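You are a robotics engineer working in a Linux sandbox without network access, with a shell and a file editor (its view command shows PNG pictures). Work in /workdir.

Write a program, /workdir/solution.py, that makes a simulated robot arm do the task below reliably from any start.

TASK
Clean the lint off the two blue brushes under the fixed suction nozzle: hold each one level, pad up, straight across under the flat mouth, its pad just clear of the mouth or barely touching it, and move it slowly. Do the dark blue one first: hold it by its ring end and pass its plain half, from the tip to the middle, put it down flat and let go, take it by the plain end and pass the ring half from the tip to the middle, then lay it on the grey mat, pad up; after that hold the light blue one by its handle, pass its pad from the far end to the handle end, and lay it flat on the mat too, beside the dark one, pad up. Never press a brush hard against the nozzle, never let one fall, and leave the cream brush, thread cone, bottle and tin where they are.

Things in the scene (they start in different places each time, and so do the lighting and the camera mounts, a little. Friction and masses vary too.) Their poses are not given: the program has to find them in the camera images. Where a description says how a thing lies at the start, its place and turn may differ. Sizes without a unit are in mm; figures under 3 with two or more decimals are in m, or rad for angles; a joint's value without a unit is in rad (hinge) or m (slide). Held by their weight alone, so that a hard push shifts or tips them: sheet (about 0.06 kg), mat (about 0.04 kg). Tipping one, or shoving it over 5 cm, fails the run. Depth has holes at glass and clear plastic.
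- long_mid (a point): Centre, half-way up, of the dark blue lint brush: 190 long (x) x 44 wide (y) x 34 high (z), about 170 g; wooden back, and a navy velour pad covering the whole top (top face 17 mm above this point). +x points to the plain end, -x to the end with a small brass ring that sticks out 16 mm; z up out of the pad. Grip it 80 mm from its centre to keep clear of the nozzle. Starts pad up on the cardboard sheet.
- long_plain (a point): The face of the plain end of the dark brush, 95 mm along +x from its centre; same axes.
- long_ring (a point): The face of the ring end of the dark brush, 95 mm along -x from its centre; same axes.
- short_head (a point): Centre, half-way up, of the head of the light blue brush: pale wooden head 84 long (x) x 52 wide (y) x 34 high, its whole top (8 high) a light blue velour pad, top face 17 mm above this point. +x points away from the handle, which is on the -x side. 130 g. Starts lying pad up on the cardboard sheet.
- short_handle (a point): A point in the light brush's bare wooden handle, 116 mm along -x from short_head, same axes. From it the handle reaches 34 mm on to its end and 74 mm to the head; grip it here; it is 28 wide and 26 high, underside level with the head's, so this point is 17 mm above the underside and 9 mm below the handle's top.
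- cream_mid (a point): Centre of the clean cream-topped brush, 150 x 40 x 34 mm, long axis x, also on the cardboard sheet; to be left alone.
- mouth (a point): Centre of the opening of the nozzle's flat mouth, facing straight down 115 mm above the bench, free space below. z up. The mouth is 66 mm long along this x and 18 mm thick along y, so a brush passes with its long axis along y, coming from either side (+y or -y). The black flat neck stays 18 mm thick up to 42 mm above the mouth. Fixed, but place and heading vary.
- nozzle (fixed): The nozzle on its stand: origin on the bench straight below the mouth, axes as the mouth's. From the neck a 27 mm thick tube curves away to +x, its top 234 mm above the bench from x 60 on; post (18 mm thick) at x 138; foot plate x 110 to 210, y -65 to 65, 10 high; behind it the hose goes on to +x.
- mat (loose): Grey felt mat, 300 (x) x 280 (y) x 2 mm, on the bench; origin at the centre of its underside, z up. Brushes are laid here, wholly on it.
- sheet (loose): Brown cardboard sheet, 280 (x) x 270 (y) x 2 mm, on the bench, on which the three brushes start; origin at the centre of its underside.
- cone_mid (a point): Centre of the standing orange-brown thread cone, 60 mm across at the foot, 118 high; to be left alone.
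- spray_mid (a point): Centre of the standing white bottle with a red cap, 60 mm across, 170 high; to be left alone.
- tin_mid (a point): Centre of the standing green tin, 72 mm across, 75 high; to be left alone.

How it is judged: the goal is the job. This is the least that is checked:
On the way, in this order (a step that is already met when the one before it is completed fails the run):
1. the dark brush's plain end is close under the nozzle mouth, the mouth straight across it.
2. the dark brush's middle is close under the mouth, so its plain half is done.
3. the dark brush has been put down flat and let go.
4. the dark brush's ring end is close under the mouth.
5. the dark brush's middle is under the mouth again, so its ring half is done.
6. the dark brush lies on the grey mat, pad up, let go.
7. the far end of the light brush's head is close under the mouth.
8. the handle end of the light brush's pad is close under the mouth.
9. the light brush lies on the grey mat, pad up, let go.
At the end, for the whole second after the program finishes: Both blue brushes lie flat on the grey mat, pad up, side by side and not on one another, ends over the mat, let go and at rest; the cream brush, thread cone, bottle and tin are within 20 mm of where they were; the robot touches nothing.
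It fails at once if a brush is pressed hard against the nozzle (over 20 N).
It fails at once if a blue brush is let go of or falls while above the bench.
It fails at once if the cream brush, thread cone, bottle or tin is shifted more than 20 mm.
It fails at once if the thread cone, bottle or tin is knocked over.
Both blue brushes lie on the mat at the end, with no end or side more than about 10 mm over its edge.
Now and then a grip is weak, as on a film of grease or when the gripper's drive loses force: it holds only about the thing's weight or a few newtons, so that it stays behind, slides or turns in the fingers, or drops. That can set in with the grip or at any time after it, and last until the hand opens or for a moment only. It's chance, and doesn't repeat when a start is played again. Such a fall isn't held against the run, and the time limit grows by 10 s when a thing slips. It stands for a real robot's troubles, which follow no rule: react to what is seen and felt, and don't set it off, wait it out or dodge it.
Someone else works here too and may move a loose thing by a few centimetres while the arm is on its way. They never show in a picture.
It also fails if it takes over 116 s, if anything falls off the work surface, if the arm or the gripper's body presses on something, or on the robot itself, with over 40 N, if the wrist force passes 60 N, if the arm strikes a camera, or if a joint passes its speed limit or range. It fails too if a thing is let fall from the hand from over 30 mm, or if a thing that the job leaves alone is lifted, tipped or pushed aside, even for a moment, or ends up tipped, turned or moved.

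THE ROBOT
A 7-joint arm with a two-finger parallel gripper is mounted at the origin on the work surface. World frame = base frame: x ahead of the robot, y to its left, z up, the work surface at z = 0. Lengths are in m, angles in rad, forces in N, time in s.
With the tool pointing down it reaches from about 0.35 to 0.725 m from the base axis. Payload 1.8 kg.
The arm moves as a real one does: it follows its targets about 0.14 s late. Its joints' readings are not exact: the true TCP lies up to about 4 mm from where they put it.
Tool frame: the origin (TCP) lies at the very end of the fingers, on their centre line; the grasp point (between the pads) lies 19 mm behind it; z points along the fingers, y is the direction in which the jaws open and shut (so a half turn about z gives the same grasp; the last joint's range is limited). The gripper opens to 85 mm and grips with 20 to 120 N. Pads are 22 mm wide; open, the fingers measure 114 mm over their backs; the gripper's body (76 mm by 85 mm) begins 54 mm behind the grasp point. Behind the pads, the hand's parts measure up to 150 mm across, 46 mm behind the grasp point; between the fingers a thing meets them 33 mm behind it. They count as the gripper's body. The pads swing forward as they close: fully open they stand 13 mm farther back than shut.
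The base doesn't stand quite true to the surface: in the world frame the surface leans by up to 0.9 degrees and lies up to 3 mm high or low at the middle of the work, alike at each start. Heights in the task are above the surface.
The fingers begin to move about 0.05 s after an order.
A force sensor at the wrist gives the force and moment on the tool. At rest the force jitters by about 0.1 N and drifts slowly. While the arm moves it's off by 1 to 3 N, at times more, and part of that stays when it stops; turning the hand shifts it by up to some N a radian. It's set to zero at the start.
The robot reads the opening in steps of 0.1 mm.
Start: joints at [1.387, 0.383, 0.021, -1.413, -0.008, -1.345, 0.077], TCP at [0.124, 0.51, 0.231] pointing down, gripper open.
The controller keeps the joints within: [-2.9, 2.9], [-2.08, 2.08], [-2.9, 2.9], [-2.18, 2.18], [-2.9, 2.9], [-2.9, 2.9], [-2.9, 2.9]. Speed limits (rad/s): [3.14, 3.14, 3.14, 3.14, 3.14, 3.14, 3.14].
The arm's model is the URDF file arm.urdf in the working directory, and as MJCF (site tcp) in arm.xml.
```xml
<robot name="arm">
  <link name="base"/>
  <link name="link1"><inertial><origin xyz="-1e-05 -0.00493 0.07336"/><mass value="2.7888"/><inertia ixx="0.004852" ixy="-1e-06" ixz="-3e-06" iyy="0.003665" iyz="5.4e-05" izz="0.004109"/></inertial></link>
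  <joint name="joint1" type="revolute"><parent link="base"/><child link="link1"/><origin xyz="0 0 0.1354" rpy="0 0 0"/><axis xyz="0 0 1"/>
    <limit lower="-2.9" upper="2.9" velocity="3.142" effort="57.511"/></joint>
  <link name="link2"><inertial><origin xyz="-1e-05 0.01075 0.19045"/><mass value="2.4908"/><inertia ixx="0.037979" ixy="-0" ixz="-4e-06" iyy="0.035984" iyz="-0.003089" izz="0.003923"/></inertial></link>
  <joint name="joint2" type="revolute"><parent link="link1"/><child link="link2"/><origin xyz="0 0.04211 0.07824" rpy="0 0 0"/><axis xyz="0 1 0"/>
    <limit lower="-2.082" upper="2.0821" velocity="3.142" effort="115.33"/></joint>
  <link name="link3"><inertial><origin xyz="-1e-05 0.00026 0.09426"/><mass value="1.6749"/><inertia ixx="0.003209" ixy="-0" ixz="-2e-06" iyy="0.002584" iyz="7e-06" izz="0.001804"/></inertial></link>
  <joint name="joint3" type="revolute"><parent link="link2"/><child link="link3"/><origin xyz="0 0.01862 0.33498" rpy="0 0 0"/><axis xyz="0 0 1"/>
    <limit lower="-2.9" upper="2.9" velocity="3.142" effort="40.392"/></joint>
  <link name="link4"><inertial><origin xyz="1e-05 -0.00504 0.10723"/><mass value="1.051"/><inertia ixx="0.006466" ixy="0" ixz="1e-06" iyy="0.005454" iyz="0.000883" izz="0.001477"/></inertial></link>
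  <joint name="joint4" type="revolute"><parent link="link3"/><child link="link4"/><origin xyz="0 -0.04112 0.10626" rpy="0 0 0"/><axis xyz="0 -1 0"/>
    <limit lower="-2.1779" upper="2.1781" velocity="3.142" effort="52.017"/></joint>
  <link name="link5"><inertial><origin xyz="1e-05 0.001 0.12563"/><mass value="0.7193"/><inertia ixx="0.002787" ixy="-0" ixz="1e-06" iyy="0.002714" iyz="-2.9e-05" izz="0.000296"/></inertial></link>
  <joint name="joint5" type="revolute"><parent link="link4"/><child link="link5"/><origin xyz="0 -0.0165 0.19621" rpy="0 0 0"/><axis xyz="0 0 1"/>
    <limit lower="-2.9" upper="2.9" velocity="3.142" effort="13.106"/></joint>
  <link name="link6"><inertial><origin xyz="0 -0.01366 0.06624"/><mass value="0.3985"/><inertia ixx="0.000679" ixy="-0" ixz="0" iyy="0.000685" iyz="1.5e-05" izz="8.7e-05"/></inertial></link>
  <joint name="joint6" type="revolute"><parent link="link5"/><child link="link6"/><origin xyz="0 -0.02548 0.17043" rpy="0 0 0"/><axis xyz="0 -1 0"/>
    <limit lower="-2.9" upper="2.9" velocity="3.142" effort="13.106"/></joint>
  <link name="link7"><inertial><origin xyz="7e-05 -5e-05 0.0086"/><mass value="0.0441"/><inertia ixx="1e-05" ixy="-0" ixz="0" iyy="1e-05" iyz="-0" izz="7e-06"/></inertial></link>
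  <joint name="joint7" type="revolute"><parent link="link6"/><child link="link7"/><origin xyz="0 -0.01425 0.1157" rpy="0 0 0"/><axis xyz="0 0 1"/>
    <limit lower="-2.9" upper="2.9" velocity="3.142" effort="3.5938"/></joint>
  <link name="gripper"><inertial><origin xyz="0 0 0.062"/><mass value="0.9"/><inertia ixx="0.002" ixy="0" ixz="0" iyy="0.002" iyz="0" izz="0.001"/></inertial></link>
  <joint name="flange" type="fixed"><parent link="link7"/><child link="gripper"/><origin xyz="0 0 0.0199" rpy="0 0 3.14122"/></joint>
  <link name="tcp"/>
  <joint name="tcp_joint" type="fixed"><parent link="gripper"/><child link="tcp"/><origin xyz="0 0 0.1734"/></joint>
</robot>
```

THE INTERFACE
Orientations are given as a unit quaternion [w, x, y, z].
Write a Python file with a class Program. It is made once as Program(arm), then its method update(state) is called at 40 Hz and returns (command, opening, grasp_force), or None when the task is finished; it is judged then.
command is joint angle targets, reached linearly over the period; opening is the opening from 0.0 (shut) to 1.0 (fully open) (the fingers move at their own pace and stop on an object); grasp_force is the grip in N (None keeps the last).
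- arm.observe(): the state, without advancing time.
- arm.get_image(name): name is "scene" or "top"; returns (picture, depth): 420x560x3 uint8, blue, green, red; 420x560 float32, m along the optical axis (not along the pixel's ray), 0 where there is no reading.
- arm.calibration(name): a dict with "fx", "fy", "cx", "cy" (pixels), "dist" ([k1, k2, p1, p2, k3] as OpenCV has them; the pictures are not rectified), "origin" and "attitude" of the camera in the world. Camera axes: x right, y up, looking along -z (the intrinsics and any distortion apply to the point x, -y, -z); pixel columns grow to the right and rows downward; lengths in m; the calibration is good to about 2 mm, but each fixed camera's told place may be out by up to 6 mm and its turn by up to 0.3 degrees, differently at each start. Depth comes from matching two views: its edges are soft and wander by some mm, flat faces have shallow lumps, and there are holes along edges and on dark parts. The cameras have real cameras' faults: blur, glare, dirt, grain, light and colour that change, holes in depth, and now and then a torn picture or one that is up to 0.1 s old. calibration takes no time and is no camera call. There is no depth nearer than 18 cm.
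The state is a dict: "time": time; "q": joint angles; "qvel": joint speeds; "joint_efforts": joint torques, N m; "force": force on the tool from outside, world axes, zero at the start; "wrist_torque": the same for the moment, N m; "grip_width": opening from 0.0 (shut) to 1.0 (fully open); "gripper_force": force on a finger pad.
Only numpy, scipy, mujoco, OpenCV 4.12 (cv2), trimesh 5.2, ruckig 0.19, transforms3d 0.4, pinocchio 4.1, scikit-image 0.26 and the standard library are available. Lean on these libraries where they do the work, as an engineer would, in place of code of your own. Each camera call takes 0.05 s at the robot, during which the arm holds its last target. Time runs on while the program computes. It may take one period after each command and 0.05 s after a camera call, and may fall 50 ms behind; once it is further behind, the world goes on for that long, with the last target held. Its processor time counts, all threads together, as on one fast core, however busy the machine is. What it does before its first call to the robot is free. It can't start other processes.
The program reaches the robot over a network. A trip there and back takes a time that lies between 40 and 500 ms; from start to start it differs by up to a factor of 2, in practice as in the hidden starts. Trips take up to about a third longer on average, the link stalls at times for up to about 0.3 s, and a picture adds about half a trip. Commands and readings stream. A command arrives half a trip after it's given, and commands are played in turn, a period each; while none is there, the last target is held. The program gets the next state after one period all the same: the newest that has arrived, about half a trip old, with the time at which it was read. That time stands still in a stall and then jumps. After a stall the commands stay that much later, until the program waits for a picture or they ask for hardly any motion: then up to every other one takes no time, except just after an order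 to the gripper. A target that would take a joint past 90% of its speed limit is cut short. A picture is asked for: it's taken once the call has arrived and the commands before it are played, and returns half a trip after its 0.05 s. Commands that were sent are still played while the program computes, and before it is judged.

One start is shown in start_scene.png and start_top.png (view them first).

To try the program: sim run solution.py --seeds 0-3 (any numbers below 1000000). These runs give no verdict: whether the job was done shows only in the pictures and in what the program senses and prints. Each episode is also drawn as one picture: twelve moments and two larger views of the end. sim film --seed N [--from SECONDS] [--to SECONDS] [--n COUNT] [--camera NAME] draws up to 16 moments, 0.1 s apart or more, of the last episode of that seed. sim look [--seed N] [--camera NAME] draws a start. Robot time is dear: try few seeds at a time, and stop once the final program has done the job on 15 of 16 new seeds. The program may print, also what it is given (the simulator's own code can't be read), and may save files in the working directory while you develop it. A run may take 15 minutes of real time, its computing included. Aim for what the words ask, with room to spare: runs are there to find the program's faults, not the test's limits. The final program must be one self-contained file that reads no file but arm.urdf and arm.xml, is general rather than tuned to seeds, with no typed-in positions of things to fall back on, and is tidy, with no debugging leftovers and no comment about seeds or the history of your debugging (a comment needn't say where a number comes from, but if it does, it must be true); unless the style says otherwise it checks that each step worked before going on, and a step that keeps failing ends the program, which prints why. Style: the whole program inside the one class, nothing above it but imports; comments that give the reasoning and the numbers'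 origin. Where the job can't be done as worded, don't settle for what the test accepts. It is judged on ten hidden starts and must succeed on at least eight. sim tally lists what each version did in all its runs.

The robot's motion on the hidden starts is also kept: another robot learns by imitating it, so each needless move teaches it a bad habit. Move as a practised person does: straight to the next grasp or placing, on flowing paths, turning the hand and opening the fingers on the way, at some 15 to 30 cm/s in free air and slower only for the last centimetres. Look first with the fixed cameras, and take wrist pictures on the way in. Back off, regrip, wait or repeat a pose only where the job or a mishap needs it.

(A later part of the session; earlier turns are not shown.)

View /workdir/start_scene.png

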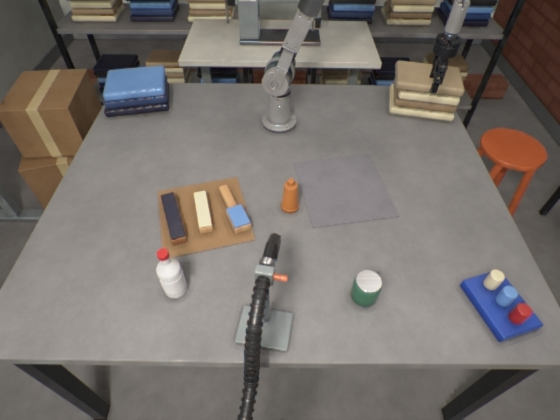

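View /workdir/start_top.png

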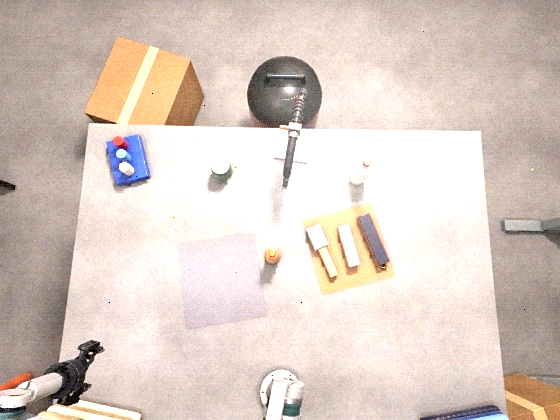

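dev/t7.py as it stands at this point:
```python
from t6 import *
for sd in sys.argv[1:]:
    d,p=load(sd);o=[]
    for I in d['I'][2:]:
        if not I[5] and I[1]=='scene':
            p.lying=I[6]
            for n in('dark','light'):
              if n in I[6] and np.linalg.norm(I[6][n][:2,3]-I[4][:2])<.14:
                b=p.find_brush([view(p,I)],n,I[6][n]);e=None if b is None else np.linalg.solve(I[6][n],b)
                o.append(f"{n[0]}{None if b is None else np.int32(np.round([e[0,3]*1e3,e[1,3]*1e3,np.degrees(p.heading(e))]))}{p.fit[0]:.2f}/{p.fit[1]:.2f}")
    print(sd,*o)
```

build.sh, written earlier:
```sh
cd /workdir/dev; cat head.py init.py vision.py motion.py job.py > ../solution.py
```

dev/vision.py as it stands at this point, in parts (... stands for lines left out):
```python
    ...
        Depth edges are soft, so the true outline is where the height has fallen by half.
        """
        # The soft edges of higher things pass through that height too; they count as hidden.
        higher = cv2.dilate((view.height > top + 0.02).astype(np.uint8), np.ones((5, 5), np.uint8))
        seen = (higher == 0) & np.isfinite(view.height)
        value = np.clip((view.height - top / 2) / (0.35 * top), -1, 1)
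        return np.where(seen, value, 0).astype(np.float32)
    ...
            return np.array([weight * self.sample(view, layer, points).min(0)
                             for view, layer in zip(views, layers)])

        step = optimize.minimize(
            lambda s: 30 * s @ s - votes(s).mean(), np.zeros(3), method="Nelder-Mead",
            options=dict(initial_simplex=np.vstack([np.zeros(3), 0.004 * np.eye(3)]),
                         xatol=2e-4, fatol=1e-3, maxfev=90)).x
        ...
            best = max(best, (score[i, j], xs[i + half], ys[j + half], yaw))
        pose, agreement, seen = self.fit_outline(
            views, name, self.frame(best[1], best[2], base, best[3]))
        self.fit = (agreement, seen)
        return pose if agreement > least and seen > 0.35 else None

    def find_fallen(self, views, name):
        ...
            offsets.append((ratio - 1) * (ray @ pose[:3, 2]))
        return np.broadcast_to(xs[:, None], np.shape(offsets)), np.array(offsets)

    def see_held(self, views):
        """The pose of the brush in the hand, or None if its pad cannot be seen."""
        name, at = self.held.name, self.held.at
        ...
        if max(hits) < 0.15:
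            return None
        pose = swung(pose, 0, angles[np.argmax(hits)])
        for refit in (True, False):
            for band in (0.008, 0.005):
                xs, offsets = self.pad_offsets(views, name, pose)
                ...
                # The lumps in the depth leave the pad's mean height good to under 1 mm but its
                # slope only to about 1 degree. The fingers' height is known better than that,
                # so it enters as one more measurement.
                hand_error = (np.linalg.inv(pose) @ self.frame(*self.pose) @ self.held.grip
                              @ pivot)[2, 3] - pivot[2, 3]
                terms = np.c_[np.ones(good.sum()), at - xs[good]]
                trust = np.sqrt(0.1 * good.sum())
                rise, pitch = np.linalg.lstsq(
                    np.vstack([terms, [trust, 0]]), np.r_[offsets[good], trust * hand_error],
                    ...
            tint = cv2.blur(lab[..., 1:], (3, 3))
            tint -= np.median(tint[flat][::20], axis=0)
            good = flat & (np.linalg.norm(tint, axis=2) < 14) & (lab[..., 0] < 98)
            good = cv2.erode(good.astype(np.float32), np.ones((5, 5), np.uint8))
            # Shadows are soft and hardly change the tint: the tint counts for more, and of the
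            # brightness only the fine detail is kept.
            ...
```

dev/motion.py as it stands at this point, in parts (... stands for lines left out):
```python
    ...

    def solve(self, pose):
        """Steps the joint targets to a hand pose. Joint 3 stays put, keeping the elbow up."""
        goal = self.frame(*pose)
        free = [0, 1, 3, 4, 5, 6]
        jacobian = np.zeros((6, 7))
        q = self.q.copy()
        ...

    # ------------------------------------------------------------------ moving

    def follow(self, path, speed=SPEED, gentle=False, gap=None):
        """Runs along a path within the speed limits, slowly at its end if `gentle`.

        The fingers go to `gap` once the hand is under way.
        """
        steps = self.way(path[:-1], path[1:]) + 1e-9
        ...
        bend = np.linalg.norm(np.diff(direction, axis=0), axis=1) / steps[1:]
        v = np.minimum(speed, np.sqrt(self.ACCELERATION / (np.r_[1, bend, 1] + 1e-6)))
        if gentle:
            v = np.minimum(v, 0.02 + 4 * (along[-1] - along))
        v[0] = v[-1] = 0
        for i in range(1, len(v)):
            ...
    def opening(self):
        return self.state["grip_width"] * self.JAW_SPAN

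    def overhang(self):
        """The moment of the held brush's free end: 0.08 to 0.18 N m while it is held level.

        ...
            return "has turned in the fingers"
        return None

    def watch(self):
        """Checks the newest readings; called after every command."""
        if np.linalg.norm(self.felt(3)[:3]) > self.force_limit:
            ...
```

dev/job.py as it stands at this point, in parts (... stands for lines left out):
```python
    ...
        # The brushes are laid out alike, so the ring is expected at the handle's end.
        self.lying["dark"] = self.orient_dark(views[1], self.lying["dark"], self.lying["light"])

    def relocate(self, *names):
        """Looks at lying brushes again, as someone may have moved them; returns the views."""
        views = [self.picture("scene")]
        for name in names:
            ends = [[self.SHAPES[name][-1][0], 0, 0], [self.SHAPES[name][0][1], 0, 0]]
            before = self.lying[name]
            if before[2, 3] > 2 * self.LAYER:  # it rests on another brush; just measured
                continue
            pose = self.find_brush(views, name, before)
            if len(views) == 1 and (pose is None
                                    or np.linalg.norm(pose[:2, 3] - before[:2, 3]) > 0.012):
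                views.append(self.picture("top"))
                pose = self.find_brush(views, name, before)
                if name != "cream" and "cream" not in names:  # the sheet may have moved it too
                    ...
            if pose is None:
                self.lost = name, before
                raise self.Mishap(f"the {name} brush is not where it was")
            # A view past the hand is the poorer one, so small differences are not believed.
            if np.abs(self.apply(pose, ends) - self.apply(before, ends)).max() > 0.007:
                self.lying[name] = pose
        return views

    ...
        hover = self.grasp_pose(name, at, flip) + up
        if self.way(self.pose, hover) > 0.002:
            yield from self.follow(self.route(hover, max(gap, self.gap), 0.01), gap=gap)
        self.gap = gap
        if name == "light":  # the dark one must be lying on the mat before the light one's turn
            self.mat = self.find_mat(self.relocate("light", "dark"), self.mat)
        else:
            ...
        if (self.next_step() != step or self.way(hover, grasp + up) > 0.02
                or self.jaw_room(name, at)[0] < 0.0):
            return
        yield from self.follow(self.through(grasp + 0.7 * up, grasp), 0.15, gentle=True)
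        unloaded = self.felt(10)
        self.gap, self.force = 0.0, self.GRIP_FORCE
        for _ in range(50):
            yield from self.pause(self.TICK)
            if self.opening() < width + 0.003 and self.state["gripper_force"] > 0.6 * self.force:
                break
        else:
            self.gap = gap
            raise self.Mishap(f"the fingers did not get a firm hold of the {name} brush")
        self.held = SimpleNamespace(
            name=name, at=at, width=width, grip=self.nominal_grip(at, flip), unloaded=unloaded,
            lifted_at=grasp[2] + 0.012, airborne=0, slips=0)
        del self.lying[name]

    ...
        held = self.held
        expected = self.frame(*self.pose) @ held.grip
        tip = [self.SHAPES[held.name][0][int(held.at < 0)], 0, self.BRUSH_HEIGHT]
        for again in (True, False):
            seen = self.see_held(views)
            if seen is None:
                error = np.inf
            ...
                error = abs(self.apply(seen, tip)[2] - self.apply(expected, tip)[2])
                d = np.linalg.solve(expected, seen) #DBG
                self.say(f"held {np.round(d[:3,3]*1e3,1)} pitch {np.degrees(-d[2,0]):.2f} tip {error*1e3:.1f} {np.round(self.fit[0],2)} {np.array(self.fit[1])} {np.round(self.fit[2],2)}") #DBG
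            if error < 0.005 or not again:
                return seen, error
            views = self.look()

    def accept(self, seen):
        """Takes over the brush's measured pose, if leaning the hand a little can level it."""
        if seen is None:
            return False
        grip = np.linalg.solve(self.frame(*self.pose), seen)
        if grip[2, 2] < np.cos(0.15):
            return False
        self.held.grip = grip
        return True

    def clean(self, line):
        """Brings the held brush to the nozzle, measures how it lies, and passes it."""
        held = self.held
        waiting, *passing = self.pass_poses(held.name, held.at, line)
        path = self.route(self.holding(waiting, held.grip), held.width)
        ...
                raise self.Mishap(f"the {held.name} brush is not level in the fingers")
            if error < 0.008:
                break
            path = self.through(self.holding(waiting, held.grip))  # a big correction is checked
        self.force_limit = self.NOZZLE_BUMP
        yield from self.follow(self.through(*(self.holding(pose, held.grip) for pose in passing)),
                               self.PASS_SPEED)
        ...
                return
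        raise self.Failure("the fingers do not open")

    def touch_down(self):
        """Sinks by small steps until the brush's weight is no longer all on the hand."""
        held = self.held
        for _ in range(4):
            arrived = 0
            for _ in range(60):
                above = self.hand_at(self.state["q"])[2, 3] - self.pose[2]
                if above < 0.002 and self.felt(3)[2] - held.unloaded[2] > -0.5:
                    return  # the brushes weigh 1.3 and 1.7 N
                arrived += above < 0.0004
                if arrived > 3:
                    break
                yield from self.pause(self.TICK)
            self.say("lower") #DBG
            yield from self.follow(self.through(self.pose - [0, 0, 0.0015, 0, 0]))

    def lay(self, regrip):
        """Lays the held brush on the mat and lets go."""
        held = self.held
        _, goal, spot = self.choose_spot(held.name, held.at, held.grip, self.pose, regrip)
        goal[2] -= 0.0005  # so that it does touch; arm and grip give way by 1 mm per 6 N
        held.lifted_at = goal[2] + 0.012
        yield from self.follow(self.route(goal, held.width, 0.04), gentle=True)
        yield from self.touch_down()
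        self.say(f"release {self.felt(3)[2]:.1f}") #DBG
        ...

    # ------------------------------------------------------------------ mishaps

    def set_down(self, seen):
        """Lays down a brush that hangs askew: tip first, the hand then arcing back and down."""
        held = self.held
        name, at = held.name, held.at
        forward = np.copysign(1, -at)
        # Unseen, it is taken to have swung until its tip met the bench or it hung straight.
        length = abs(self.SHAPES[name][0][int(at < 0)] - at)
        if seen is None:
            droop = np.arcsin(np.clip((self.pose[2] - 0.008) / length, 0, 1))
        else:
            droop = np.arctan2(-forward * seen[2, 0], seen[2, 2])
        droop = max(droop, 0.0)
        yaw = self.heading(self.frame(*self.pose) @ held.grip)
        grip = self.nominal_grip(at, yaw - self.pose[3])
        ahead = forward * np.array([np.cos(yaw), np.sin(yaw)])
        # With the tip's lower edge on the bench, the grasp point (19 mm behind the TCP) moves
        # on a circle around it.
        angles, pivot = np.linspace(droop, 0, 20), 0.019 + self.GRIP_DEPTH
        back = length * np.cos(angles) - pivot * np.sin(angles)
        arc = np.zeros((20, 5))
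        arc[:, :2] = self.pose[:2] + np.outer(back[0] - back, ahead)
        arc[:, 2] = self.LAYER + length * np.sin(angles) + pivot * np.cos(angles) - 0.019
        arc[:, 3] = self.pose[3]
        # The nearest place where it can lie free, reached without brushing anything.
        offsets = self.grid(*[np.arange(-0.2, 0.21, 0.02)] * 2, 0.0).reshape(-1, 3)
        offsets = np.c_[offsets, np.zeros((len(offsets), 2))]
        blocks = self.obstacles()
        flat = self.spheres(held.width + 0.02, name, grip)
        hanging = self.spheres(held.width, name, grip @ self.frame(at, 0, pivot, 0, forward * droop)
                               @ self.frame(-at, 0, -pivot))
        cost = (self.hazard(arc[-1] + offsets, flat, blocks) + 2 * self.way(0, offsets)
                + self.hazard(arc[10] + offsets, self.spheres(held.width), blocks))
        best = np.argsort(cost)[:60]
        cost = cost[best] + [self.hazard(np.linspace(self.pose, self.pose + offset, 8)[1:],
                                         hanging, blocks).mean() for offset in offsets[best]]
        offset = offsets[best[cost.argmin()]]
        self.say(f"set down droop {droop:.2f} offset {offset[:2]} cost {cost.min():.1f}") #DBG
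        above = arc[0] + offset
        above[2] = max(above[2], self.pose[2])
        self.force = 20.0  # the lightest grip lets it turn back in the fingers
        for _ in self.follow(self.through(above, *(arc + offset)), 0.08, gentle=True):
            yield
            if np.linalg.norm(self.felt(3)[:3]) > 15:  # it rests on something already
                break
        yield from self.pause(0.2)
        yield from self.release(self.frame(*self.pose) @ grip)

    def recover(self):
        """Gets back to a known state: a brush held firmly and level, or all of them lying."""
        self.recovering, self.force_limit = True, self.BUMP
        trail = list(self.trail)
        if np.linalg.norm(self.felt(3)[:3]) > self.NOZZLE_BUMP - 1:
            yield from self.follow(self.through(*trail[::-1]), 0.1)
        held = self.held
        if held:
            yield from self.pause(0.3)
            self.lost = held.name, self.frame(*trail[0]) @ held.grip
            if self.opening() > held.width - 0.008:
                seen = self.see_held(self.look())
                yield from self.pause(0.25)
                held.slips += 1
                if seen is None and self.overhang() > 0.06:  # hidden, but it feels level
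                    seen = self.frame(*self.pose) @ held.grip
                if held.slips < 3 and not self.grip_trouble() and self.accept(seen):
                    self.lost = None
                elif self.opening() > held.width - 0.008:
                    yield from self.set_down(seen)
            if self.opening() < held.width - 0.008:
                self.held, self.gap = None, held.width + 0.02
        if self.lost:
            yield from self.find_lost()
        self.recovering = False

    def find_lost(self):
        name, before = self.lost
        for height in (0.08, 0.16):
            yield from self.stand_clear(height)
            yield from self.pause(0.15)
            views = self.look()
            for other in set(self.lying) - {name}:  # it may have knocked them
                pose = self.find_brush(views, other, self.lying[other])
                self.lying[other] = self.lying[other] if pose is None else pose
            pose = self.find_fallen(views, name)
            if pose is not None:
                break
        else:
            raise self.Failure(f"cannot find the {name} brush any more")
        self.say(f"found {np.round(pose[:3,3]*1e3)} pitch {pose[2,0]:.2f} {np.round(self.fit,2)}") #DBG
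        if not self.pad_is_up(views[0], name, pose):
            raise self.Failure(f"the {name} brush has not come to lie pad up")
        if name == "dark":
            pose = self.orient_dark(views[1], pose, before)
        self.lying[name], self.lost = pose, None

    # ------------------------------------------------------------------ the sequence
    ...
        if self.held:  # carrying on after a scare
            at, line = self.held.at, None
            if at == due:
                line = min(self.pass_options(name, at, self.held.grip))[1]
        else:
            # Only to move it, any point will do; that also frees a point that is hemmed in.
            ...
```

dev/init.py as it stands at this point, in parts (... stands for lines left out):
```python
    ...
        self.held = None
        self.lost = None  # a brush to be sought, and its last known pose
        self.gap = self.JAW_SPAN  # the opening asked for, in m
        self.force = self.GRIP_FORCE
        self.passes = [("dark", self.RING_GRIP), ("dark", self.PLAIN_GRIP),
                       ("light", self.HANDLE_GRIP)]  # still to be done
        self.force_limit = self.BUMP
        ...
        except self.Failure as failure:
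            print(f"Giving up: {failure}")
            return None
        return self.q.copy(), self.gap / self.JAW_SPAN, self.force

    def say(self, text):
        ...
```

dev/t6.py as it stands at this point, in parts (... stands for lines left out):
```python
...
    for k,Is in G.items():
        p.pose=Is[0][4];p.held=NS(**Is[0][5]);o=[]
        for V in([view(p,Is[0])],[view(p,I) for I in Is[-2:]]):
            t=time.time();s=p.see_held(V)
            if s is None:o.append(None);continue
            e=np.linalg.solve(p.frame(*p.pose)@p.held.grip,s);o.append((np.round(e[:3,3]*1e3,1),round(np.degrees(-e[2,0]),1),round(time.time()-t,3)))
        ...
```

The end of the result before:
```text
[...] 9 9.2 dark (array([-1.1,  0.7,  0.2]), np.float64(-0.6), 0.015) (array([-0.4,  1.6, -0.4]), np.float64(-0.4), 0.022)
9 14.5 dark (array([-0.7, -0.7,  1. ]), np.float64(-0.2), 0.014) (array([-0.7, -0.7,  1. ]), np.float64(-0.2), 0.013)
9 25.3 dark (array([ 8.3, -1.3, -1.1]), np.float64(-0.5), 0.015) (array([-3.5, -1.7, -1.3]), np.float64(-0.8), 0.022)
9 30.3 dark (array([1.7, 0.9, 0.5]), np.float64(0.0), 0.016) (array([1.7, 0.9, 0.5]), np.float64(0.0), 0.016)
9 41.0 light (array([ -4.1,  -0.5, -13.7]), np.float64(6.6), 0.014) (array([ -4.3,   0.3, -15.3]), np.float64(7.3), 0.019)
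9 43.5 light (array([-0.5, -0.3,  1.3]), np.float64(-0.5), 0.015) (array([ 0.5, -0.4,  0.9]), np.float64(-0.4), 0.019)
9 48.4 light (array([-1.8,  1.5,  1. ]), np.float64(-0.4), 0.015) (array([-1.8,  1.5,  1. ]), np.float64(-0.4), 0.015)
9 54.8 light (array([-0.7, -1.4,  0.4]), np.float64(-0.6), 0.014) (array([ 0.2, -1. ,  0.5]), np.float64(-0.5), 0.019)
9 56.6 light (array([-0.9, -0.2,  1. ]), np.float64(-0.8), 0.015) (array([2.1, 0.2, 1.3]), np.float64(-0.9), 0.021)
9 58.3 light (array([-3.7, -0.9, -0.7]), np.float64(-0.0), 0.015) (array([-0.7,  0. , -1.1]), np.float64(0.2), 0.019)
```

```bash
cd /workdir/dev; cat > t8.py <<'E'
from t6 import *
R=[]
for sd,t,n in((9,21.8,'dark'),(9,25.3,'dark'),(5,31.7,'dark'),(0,24.8,'dark')):
    d,p=load(sd);I=min((I for I in d['I'] if I[1]=='scene'),key=lambda I:abs(d['L'][I[0]-1][0]['time']-t));v=view(p,I)
    b=I[6][n] if not I[5] else p.frame(*I[4])@I[5]['grip'];top=b[2,3]+.034
    c=p.project(v.camera,p.apply(b,[[x,y,.034] for x,y in((-.095,-.022),(.095,-.022),(.095,.022),(-.095,.022))]));u,w=np.int32(c.mean(0))
    ims=[v.image,cv2.applyColorMap(np.uint8(np.nan_to_num(v.height/(2*top)*255).clip(0,255)),cv2.COLORMAP_TURBO),cv2.cvtColor(np.uint8(p.evidence(v,top)*127+128),cv2.COLOR_GRAY2BGR)]
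    ims=[cv2.resize(i[w-35:w+35,u-60:u+60],None,fx=5,fy=5,interpolation=0) for i in ims]
    for i in ims:cv2.polylines(i,[np.int32((c-[u-60,w-35]+.5)*5)],1,(0,0,255))
    R.append(np.hstack(ims))
cv2.imwrite('/tmp/p.png',np.vstack(R))
E
python t8.py
```

View /tmp/p.png

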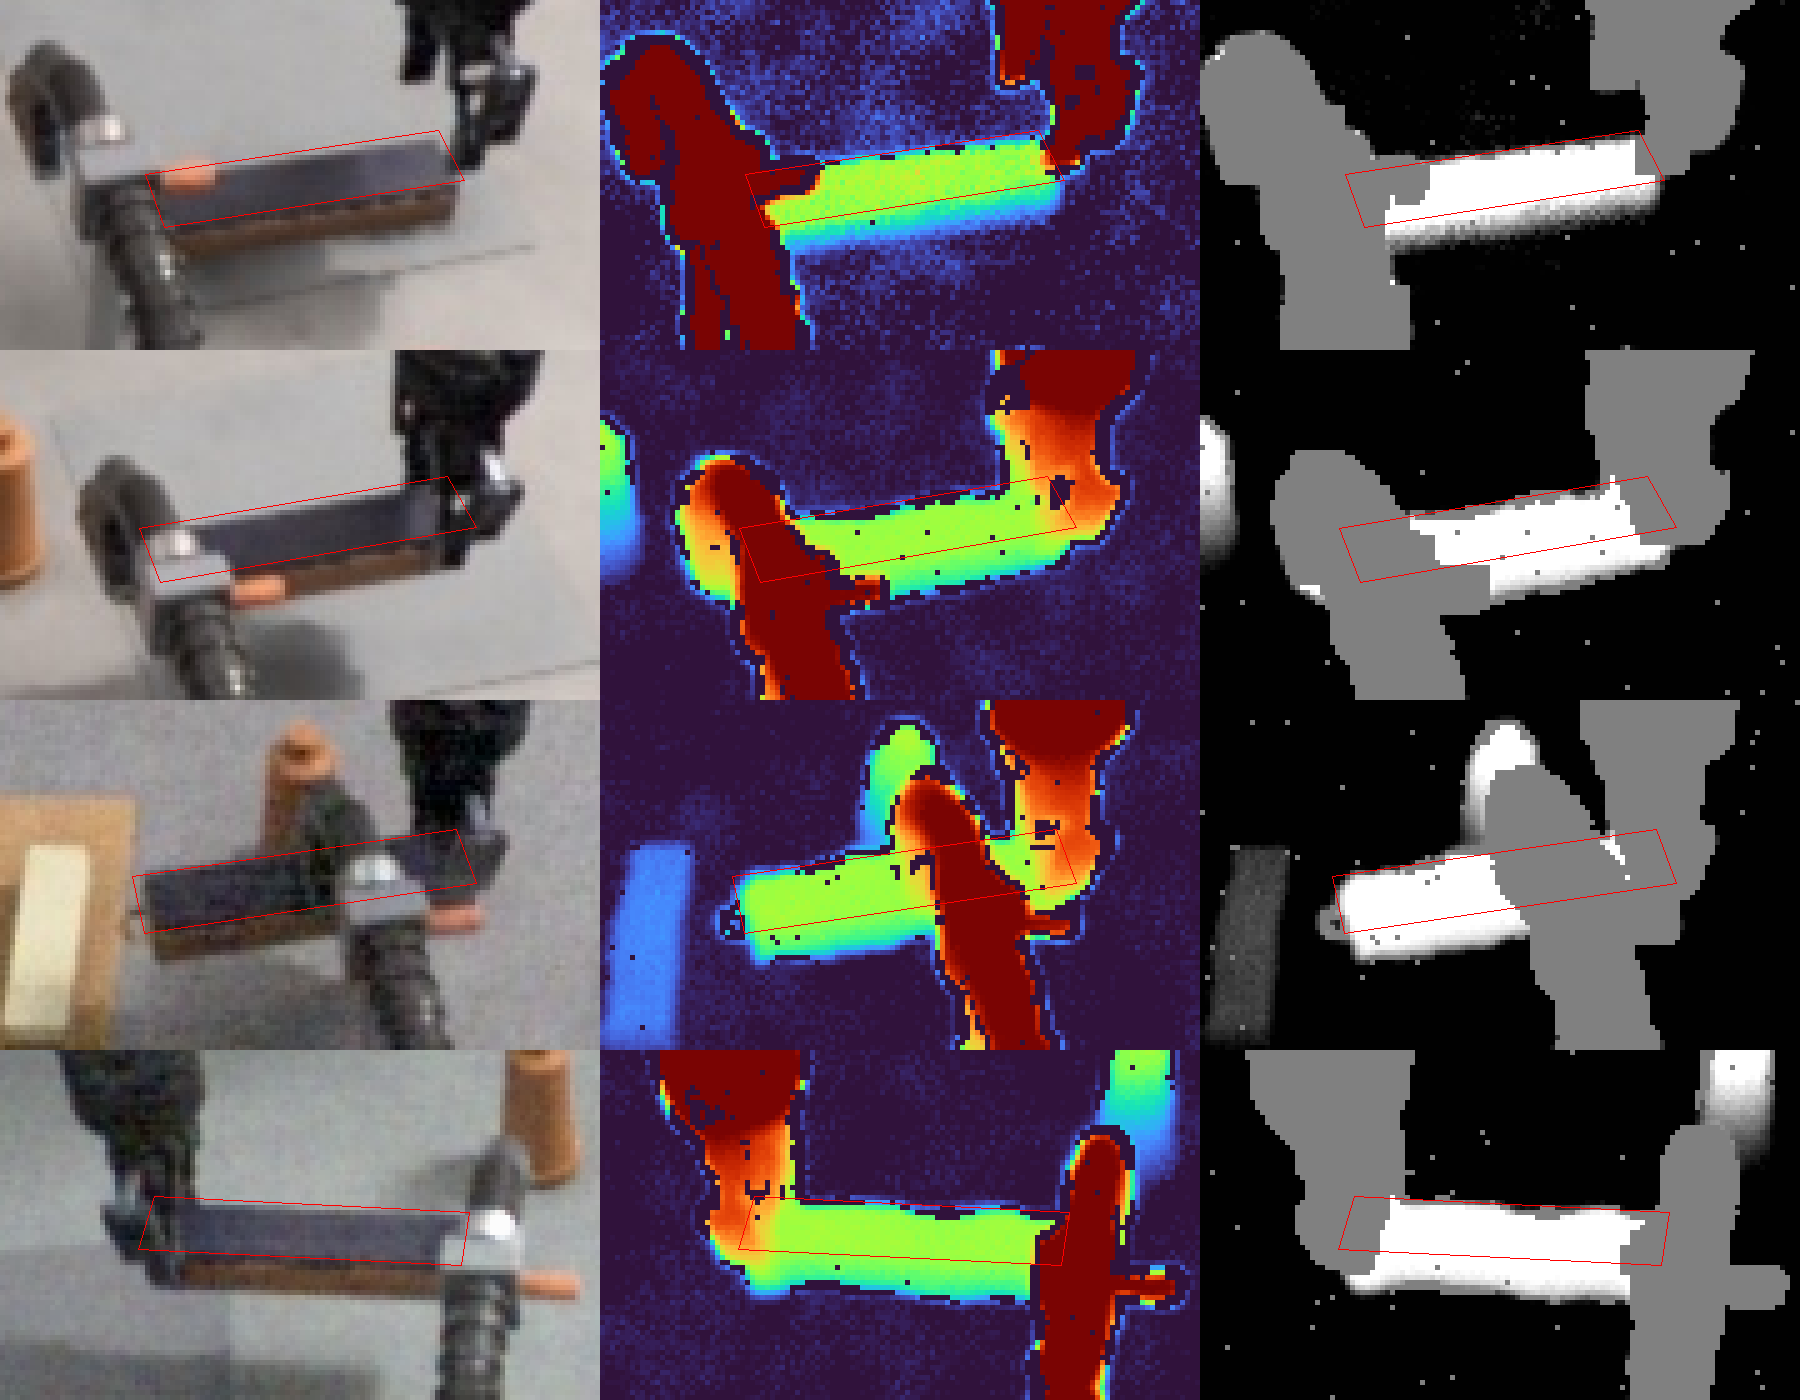

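```bash
cd /workdir/dev; python - <<'E'
s=open('vision.py').read()
s=s.replace("np.ones((5, 5), np.uint8))\n        seen =","np.ones((3, 3), np.uint8))\n        seen =")
s=s.replace('''        step = optimize.minimize(
            lambda s: 30 * s @ s - votes(s).mean(), np.zeros(3), method="Nelder-Mead",''','''        def misfit(step):
            # Agreement earns little, or a hidden end would be drawn out into the open.
            v = votes(step)
            return 30 * step @ step - np.mean(np.where(v < 0, 2 * v, 0.2 * v))

        step = optimize.minimize(
            misfit, np.zeros(3), method="Nelder-Mead",''')
s=s.replace('''        self.fit = (agreement, seen)
        return pose if''','''        if near is not None:  # it has moved only if the new place fits clearly better
            stayed = self.fit_outline(views, name, near)
            if stayed[1] > agreement - 0.03:
                pose, agreement, seen = stayed
        self.fit = (agreement, seen) #DBG
        return pose if''')
s=s.replace("seen > 0.35","seen > 0.3")
a=s.index("    def see_held(");b=s.index("        for refit in (True, False)")
s=s[:a]+'''    def see_held(self, views, slipped=False):
        """The pose of the brush in the hand, or None if it cannot be made out.

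        A brush that has `slipped` may have slid down the fingers as well as turned in them.
        """
        name, at = self.held.name, self.held.at
        expected = self.frame(*self.pose) @ self.held.grip
        pivot = self.frame(at, 0, 0.02)
        forward = np.copysign(1, -at)
        tip = self.SHAPES[name][0][int(forward > 0)]

        def swung(pose, rise, pitch):
            return pose @ pivot @ self.frame(0, 0, rise, 0, pitch) @ np.linalg.inv(pivot)

        self.fit = (0, 0, 0) #DBG
        # It turns about the jaws' axis, its free end sinking. At the right angle the cameras
        # see a surface just in front of its centre line, and never past that line.
        xs = np.linspace(at + 0.03 * forward, tip - 0.008 * forward, 25)
        angles = forward * np.arange(-0.1, 1.75, 0.025)
        lines = np.array([self.apply(swung(expected, 0, angle), self.grid(xs, [0.0], 0.014)[:, 0])
                          for angle in angles])
        score = -1.0 * (lines[..., 2].min(1) < 0.004)
        for view in views:
            camera = view.camera.pose
            cover = (lines - camera[:3, 3]) @ camera[:3, 2] - self.sample(view, view.depth, lines)
            raised = self.sample(view, view.height, lines) > 0.008
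            hits = ((cover > 0) & (cover < 0.045) & raised) * 1.0 - (cover < -0.008)
            score += hits.mean(1) / len(views)
        if score.max() < 0.1:
            return None
        likely = angles[score > score.max() - 0.15]
        if np.abs(likely).min() > 0.55:  # so steep that the pad is seen too obliquely to fit
            return swung(expected, 0, np.median(likely))
        # The pad itself then gives the exact angle.
        nearby = angles[(angles > likely.min() - 0.15) & (angles < likely.max() + 0.15)]
        poses = [swung(expected, rise, angle) for angle in nearby[np.abs(nearby) < 0.7]
                 for rise in (np.arange(0, -0.025, -0.004) if slipped else [0])]
        hits = [np.nansum(np.maximum(1 - (self.pad_offsets(views, name, pose)[1] / 0.005) ** 2, 0))
                for pose in poses]
        if max(hits) < 30:
            return None
        pose = poses[np.argmax(hits)]
'''+s[b:]
s=s.replace('''                hand_error = (np.linalg.inv(pose) @ self.frame(*self.pose) @ self.held.grip
                              @ pivot)[2, 3] - pivot[2, 3]
''','''                hand_error = np.linalg.solve(pose, expected @ pivot)[2, 3] - pivot[2, 3]
''').replace("trust = np.sqrt(0.1 * good.sum())","trust = np.sqrt((0.01 if slipped else 0.1) * good.sum())")
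open('vision.py','w').write(s)

s=open('motion.py').read()
a=s.index("    def overhang(");b=s.index("    def watch(")
s=s[:a]+'''    def is_empty(self):
        return self.opening() < self.held.width - 0.008

    def is_weak(self):
        return self.state["gripper_force"] < 0.25 * self.GRIP_FORCE

    def grip_trouble(self):
        """What has gone wrong with the hold, if anything."""
        held = self.held
        if self.is_empty():
            return "has dropped out of the fingers"
        if self.is_weak():
            return "is held too weakly"
        if self.hand_at(self.state["q"])[2, 3] < held.lifted_at:
            held.airborne = 0
            return None
        held.airborne += 1
        if held.airborne == 1:
            held.opening = self.opening()
        # A steady hold varies by one step of the reading; a slip beds the pads in by 0.4 mm.
        if abs(self.opening() - held.opening) > 0.00025:
            return "has shifted in the fingers"
        if abs(held.at) > 0.07 and held.airborne > 8:
            # A level brush's free end pulls with 0.08 to 0.18 N m. The sensor's offset wanders
            # nearly as much as the hand turns, so the moment is compared with its recent past.
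            moment = self.felt(8)[3] * np.sign(held.grip[0, 3])
            if held.moment is None:
                held.moment = max(moment, held.unloaded[3] * np.sign(held.grip[0, 3]) + 0.1)
            held.moment += 0.06 * (moment - held.moment)
            if moment < held.moment - 0.07:
                return "has turned in the fingers"
        return None

'''+s[b:]
s=s.replace("def follow(self, path, speed=SPEED, gentle=False, gap=None):","def follow(self, path, speed=SPEED, gentle=0.0, gap=None):").replace('''slowly at its end if `gentle`.

        The fingers go to `gap` once the hand is under way.''','''and near its end ever more slowly.

        With `gentle` given, it never heads for the end faster than it would arrive in that
        many seconds. The fingers go to `gap` once the hand is under way.''').replace("0.02 + 4 * (along[-1] - along)","0.015 + (along[-1] - along) / gentle")
s=s.replace('''        goal = self.frame(*pose)
        free''','''        goal = self.frame(*pose)
        free''')
open('motion.py','w').write(s)

s=open('job.py').read()
s=s.replace("gentle=True","gentle=0.22")
s=s.replace('''            if len(views) == 1 and (pose is None
                                    or np.linalg.norm(pose[:2, 3] - before[:2, 3]) > 0.012):
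''','''            if len(views) == 1 and (pose is None or self.has_moved(name, pose)):
''').replace('''            ends = [[self.SHAPES[name][-1][0], 0, 0], [self.SHAPES[name][0][1], 0, 0]]
''','').replace('''            # A view past the hand is the poorer one, so small differences are not believed.
            if np.abs(self.apply(pose, ends) - self.apply(before, ends)).max() > 0.007:
''','''            if self.has_moved(name, pose):
''').replace('''    def relocate(self''','''    def has_moved(self, name, pose):
        """A look past the hand is good to about 6 mm, so smaller shifts are not believed."""
        ends = [[self.SHAPES[name][-1][0], 0, 0], [self.SHAPES[name][0][1], 0, 0]]
        return np.abs(self.apply(pose, ends) - self.apply(self.lying[name], ends)).max() > 0.008

    def relocate(self''')
s=s.replace('''        self.gap, self.force = 0.0, self.GRIP_FORCE
''','''        self.gap = 0.0
''').replace("0.6 * self.force","0.6 * self.GRIP_FORCE").replace('''            self.gap = gap
            raise''','''            self.gap, self.lost = gap, (name, self.lying[name])
            raise''').replace("lifted_at=grasp[2] + 0.012, airborne=0, slips=0)","lifted_at=grasp[2] + 0.008, airborne=0, opening=None, moment=None, slips=0)")
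s=s.replace('''        for again in (True, False):
            seen = self.see_held(views)''','''        for second in (False, True):
            seen = self.see_held(views, slipped=second)''').replace("if error < 0.005 or not again:","if error < 0.005 or second:")
a=s.index("    def accept(");b=s.index("    def clean(")
s=s[:a]+'''    def accept(self, seen):
        """Takes over the brush's measured pose, if leaning the hand a little can level it."""
        if seen is None:
            return False
        held = self.held
        grip = np.linalg.solve(self.frame(*self.pose), seen)
        slid = np.linalg.inv(grip)[2, 3] - self.GRIP_DEPTH
        if grip[2, 2] < np.cos(0.22) or slid > 0.007:
            return False
        held.grip = grip
        return True

'''+s[b:]
s=s.replace('''            path = self.through(self.holding(waiting, held.grip))  # a big correction is checked
''','''            held.slips += 1
            path = self.through(self.holding(waiting, held.grip))  # a big correction is checked
''')
a=s.index("    def touch_down(");b=s.index("    def lay(")
s=s[:a]+'''    def touch_down(self):
        """Sinks by small steps until the brush's weight is no longer all on the hand."""
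        for _ in range(6):
            arrived = 0
            for _ in range(40):
                above = self.hand_at(self.state["q"])[2, 3] - self.pose[2]
                load = self.felt(3)[2] - self.held.unloaded[2]  # hanging: -1.2 to -2.2 N
                if load > (-0.4 if above < 0.002 else 4.0):
                    return
                arrived += above < 0.0004
                if arrived > 3:
                    break
                yield from self.pause(self.TICK)
            self.say("lower") #DBG
            yield from self.follow(self.through(self.pose - [0, 0, 0.0015, 0, 0]))
        raise self.Mishap(f"the {self.held.name} brush does not meet the mat")

'''+s[b:]
s=s.replace('''        goal[2] -= 0.0005  # so that it does touch; arm and grip give way by 1 mm per 6 N
        held.lifted_at = goal[2] + 0.012
''','''        goal[2] += 0.002 if held.slips else 0  # less sure now; each mm too deep presses with 6 N
        held.lifted_at = goal[2] + 0.02
''')
a=s.index("    def set_down(");b=s.index("    def find_lost(")
s=s[:a]+'''    def set_down(self, seen):
        """Lays down a brush that hangs askew: tip first, then arcing back and down about it.

        The hand leans along for the first half radian, as the grip may be firm again; any more
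        and the brush has to turn back in the fingers.
        """
        held = self.held
        name, forward = held.name, np.copysign(1, -held.at)
        hand = self.frame(*self.pose)
        grasp_point = self.apply(hand, [0, 0, 0.019])
        at, pivot = held.at, self.GRIP_DEPTH + 0.019  # that point, in the brush
        length = abs(self.SHAPES[name][0][int(forward > 0)] - at)
        if seen is None:  # it will have swung until its tip met the bench or it hung straight
            droop = np.arcsin(np.clip((self.pose[2] - 0.008) / length, 0, 1))
        else:
            droop = max(np.arctan2(-forward * seen[2, 0], seen[2, 2]), 0.0)
            pivot = max(pivot, self.apply(np.linalg.inv(seen), grasp_point)[2])
        yaw = self.heading(hand @ held.grip)
        facing = forward * np.sign(held.grip[0, 0])  # +1 if the tip lies along the hand's +x
        angles = np.linspace(droop, 0, 20)
        back = length * np.cos(angles) - pivot * np.sin(angles)
        pitch = (self.pose[4] - facing * np.minimum(droop - angles, 0.5)).clip(-0.5, 0.5)
        shift = facing * (back[0] - back) - 0.019 * np.sin(pitch)
        arc = np.c_[grasp_point[:2] + np.outer(shift, hand[:2, 0] / np.linalg.norm(hand[:2, 0])),
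                    self.LAYER + 0.002 + length * np.sin(angles) + pivot * np.cos(angles)
                    - 0.019 * np.cos(pitch), np.full(20, self.pose[3]), pitch]

        def grip_at(i):  # the brush in the hand's frame, at one pose of the arc
            point = self.apply(self.frame(*arc[i]), [0, 0, 0.019])
            brush = self.frame(*point, yaw, forward * angles[i]) @ self.frame(-at, 0, -pivot)
            return np.linalg.solve(self.frame(*arc[i]), brush)

        # The nearest place where it can lie free, reached without brushing anything.
        offsets = self.grid(*[np.arange(-10, 11) * 0.02] * 2, 0.0).reshape(-1, 3)
        offsets = np.c_[offsets, np.zeros((len(offsets), 2))]
        blocks = self.obstacles()
        cost = 2 * self.way(0, offsets) + np.max([self.hazard(
            arc[i] + offsets, self.spheres(held.width + 0.02, name, grip_at(i)), blocks)
            for i in (7, 14, 19)], axis=0)
        best = np.argsort(cost)[:80]
        hanging = self.spheres(held.width, name, grip_at(0))
        level = np.r_[0, 0, max(arc[0, 2] - self.pose[2], 0), 0, 0]
        cost = cost[best] + [self.hazard(self.pose + level + np.outer(np.arange(1, 9) / 8, offset),
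                                         hanging, blocks).max() for offset in offsets[best]]
        offset = offsets[best[cost.argmin()]]
        self.say(f"set down droop {droop:.2f} pivot {pivot:.3f} offset {offset[:2]} cost {cost.min():.1f}") #DBG
        arc[:, 2] = np.minimum(arc[:, 2], max(self.pose[2], arc[-1, 2]))
        for _ in self.follow(self.through(self.pose + offset, *(arc + offset)), 0.12, gentle=0.8):
            yield
            if self.is_empty() or np.linalg.norm(self.felt(3)[:3]) > 16:  # turning takes 8 to 14 N
                break
        else:
            self.lost = None
        yield from self.pause(0.2)
        pose = self.frame(*self.pose) @ grip_at(19)
        if self.is_empty():
            self.lost = name, pose
        else:
            yield from self.release(self.frame(*pose[:2, 3], self.LAYER, yaw))

    def recover(self):
        """Gets back to a known state: a brush held firmly and level, or all of them lying."""
        self.recovering, self.force_limit = True, self.BUMP
        trail = list(self.trail)
        if np.linalg.norm(self.felt(3)[:3]) > self.NOZZLE_BUMP - 1:
            yield from self.follow(self.through(*trail[::-1], trail[0] + [0, 0, 0.003 * (
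                trail[0][2] < 0.05), 0, 0]), 0.1)
        held = self.held
        if held:
            self.lost = held.name, self.frame(*trail[0]) @ held.grip
            yield from self.pause(0.25)
            if not self.is_empty():
                seen = self.see_held(self.look(), slipped=True)
                if seen is not None: #DBG
                    d = np.linalg.solve(self.frame(*self.pose) @ held.grip, seen) #DBG
                    self.say(f"seen {np.round(d[:3,3]*1e3,1)} pitch {np.degrees(-d[2,0]):.2f} z {self.pose[2]:.3f} slid {np.linalg.solve(seen, self.frame(*self.pose))[2,3]:.4f} F {self.state['gripper_force']:.0f}") #DBG
                yield from self.pause(self.TICK)
                held.slips += 1
                # A brush that touches the bench may only be propped up by it.
                aloft = self.pose[2] > 0.055
                if (aloft and held.slips < 3 and not self.is_empty() and not self.is_weak()
                        and self.accept(seen)):
                    self.lost, held.airborne, held.moment = None, 0, None
                    held.unloaded[3] = -np.sign(held.grip[0, 3])
                elif not self.is_empty():
                    yield from self.set_down(seen)
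            if self.held and self.is_empty():
                self.held, self.gap = None, held.width + 0.02
        if self.lost:
            yield from self.find_lost()
        self.recovering = False

'''+s[b:]
s=s.replace('''                line = min(self.pass_options(name, at, self.held.grip))[1]''','''                line = min((cost + self.way(self.pose, first), line) for cost, line, first, _
                           in self.pass_options(name, at, self.held.grip))[1]''')
s=s.replace('''                    self.lost, held.airborne, held.moment = None, 0, None
                    held.unloaded[3] = -np.sign(held.grip[0, 3])
''','''                    self.lost, held.airborne = None, 0
                    held.moment = self.felt(8)[3] * np.sign(held.grip[0, 3])
''')
open('job.py','w').write(s)
s=open('init.py').read()
s=s.replace("        self.force = self.GRIP_FORCE\n","").replace("self.JAW_SPAN, self.force","self.JAW_SPAN, self.GRIP_FORCE")
open('init.py','w').write(s)
E
sh build.sh; python t7.py 0 2 3 4 5 6 7 8 9; sed -i 's/s=p.see_held(V)/s=p.see_held(V,len(V)>1)/' t6.py; python t6.py 4 7 9 | sed 's/array//g;s/np.float64//g'
cat > t9.py <<'E'
# replay of the grip monitor on logged holds
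from t6 import *
from collections import deque
for sd in sys.argv[1:]:
    d,p=load(sd);o=[];p.held=None
    for i,l in enumerate(d['L']):
        p.state=l[0];p.pose=l[2];p.feel()
        if not l[4]:
            if p.held:o.append('[min %.3f]'%mn)
            p.held=None
            if l[3]>0:un=p.felt(10)
            continue
        if not p.held:
            h=next((I[5] for I in d['I'] if I[0]>=i and I[5]),None)
            if h is None:break
            p.held=NS(**h);p.held.__dict__.update(width=.044 if h['name']=='dark' else .028,lifted_at=.016,airborne=0,moment=None,unloaded=un);mn=1;done=0
        if done:continue
        r=p.grip_trouble()
        if p.held.moment is not None and p.held.airborne>8:mn=min(mn,p.felt(8)[3]*np.sign(p.held.grip[0,3])-p.held.moment)
        if r:o.append('%.1f %s'%(l[0]['time'],r[:12]));done=1
    print(sd,*o)
E
python t9.py 4 5 6 7 8 9
```

```text
0 d[3 1 0]0.98/0.83 d[ 2 -1  0]0.97/0.71 l[ 2 -1  0]0.98/0.82
2 d[ 2 -1 -1]0.99/0.80 d[3 1 1]0.94/0.73 l[ 2 -1  0]0.96/0.81 d[0 0 0]0.99/0.48 l[0 0 0]0.94/0.76
3 d[ 2  0 -1]0.98/0.82 d[-3  4 -3]0.99/0.38 l[ 4 -2 -1]0.91/0.80 l[ 0 -1 -1]0.98/0.45 l[ 0 -2 -1]0.97/0.49 l[4 4 1]0.97/0.62 l[ 1 -1  1]0.96/0.54 d[1 1 1]0.99/0.79 l[ 2 -4 -2]0.96/0.65
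4 d[ 1  0 -1]0.97/0.86 d[-2  2  0]0.96/0.75 d[-2  6  1]0.96/0.76 d[1 3 0]0.97/0.73 l[1 0 1]0.97/0.81 d[ 0  3 -1]0.97/0.76 l[ 2 -3  0]0.90/0.76 d[-1  3 -1]0.95/0.76 l[ 2 -2  1]0.93/0.78
5 d[0 0 2]0.96/0.83 d[ 1 -3  2]0.95/0.69 l[ 0  0 -1]0.97/0.80 d[3 2 1]0.97/0.84 l[-3 -1  0]0.96/0.82 d[3 2 2]0.96/0.83 l[-4 -2 -1]0.95/0.81
6 d[4 0 1]0.99/0.74 d[1 4 0]0.97/0.70 l[2 0 1]0.97/0.80 d[-3  2 -1]0.94/0.54 l[-1  6  1]0.94/0.78 d[-3  2 -2]0.91/0.55 l[0 6 1]0.95/0.77
7 d[ 1 -1  0]0.97/0.82 d[4 2 0]0.96/0.73 lNone0.97/0.14 d[-3 -1  0]0.97/0.71 lNone0.97/0.11 d[2 0 0]0.95/0.52 l[ 2 -2 -1]0.93/0.83 d[ 1 -5  0]0.99/0.79 l[ 2 -3 -2]0.92/0.79 d[ 2 -5  0]0.98/0.80 l[ 3 -3 -2]0.96/0.80
8 d[ 1 -1 -1]0.98/0.78 d[-1  5  0]0.97/0.70 d[ 0  1 -1]0.98/0.67 d[-2  2  0]0.96/0.72 l[ 0 -3  1]0.94/0.79 d[2 0 0]0.96/0.80 l[ 3 -1  0]0.90/0.77 d[2 1 1]0.93/0.78 l[ 3 -2  0]0.89/0.79
9 d[0 1 0]0.98/0.80 d[-2 -2 -1]0.99/0.54 l[1 1 1]0.92/0.84 d[-3  0  0]0.98/0.55 l[-5 -2  0]0.94/0.70 d[0 0 1]0.96/0.59 l[-2 -1  1]0.95/0.68
4 8.3 dark (([-4.6, -3. , -6.6]), (4.5), 0.021) (([-1.8, -1. , -7.3]), (3.8), 0.041)
4 10.6 dark (([-4.3, -0.7, -1.1]), (0.0), 0.013) (([-2.9, -0.6, -0.7]), (-0.5), 0.033)
4 16.0 dark (([-3.4, -0.9, -0.4]), (0.4), 0.012) (([-3.4, -0.9, -0.4]), (0.4), 0.011)
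4 24.9 dark (([  2.5,   1.4, -13.7]), (-7.0), 0.013) (([ -1.4,  -3.7, -19. ]), (-1.9), 0.037)
4 33.4 dark (([ 1.4, -0.8, -2. ]), (-0.7), 0.016) (([ 0.9, -1.8, -2.3]), (0.0), 0.039)
4 38.8 dark (([1.6, 0.4, 1.4]), (0.5), 0.012) (([1.6, 0.4, 1.4]), (0.5), 0.012)
4 51.2 light (([ 3.9,  1.6, -0.5]), (0.1), 0.014) (([-2.7,  2.6, -0.8]), (0.0), 0.037)
4 56.3 light (([ 0.1, -1.8,  1.4]), (-0.8), 0.012) (([ 0.1, -1.8,  1.4]), (-0.8), 0.012)
7 9.0 dark (([ 1.4,  5.7, -1.1]), (-0.1), 0.015) (([ 1.8,  4.8, -1. ]), (-0.6), 0.041)
7 14.0 dark (([ -8.1,  -1.9, -13.7]), (9.2), 0.013) (([ -5.6,  -1.6, -13.2]), (8.5), 0.032)
7 15.4 dark (([-10. ,  -1.3, -12.8]), (9.1), 0.021) (([-10.4,  -0.8, -13.1]), (8.5), 0.04)
7 26.3 dark (([-1.9,  4.6, -0.9]), (0.3), 0.014) (([-1. ,  3.3, -1. ]), (0.1), 0.036)
7 31.3 dark (([ -8.5,   0.6, -10.9]), (7.0), 0.014) (([ -5.3,   0.5, -10.6]), (7.0), 0.04)
7 32.5 dark (([ -7.8,  -0.7, -10.3]), (7.3), 0.012) (([ -8.8,   0.4, -10.3]), (6.6), 0.047)
7 37.8 dark (([ 2.3, -4.1, -2.9]), (0.5), 0.023) (([ 2.2, -4.8, -2.8]), (-0.2), 0.033)
7 42.9 dark (([ 2.4, -0.1,  1. ]), (-0.8), 0.018) (([ 2.4, -0.1,  1. ]), (-0.8), 0.014)
7 51.8 dark (([ 2.5,  2. , -1.8]), (-1.4), 0.015) (([ 3.3,  3.3, -1.5]), (-1.2), 0.036)
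7 57.0 dark (([ 0.7, -1. , -0.2]), (-0.1), 0.014) (([ 0.7, -1. , -0.2]), (-0.1), 0.022)
7 69.0 light (([ 7.3, -3.5, -0. ]), (-0.2), 0.014) (([ 4.6, -4.3,  0.2]), (-0.4), 0.034)
7 73.5 light (([-2.8, -1.4, -0.6]), (0.8), 0.017) (([-2.8, -1.4, -0.6]), (0.8), 0.014)
9 9.2 dark (([-0.3,  1. ,  0.2]), (-0.6), 0.025) (([-0.5,  1.8, -0.5]), (-0.8), 0.038)
9 14.5 dark (([-0.6, -0.3,  0.9]), (-0.2), 0.013) (([-0.6, -0.3,  0.9]), (-0.2), 0.012)
9 25.3 dark (([ 2.4, -0.4, -1.1]), (-0.4), 0.011) (([-11.2,  -1.4,  -1.4]), (-1.2), 0.039)
9 30.3 dark (([5.9, 1.7, 0.5]), (-0.0), 0.014) (([5.9, 1.7, 0.5]), (-0.0), 0.013)
9 41.0 light (([ -3.8,   0.1, -13.8]), (6.6), 0.012) (([ -4.6,   0.3, -15.3]), (7.2), 0.039)
9 43.5 light (([-1.1,  0.1,  1.2]), (-0.5), 0.012) (([-0.2, -0. ,  0.8]), (-0.5), 0.031)
9 48.4 light None None
9 54.8 light (([-2.2, -1.7,  0.4]), (-0.6), 0.012) (([-0.8, -0.7,  0.5]), (-1.7), 0.031)
9 56.6 light (([-2.6, -0.7,  0.9]), (-0.8), 0.014) (([-0.3,  0.1,  1.2]), (-1.9), 0.026)
9 58.3 light (([-4.1, -0.6, -0.7]), (-0.1), 0.013) (([-1.6,  1. , -1.1]), (-0.9), 0.031)
4 7.0 has shifted  [min 1.000] 24.6 is held too  [min 1.000] [min -0.037] [min -0.027]
5 [min -0.030] [min -0.024] [min -0.064]
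6 [min -0.066] [min -0.044] [min -0.034]
7 10.2 has shifted  [min -0.053] 29.8 has shifted  [min -0.058] [min -0.038] [min -0.034]
8 [min -0.040] [min -0.022] [min -0.051] [min -0.035]
9 [min -0.028] [min -0.036] 40.2 has shifted  [min -0.032]
```

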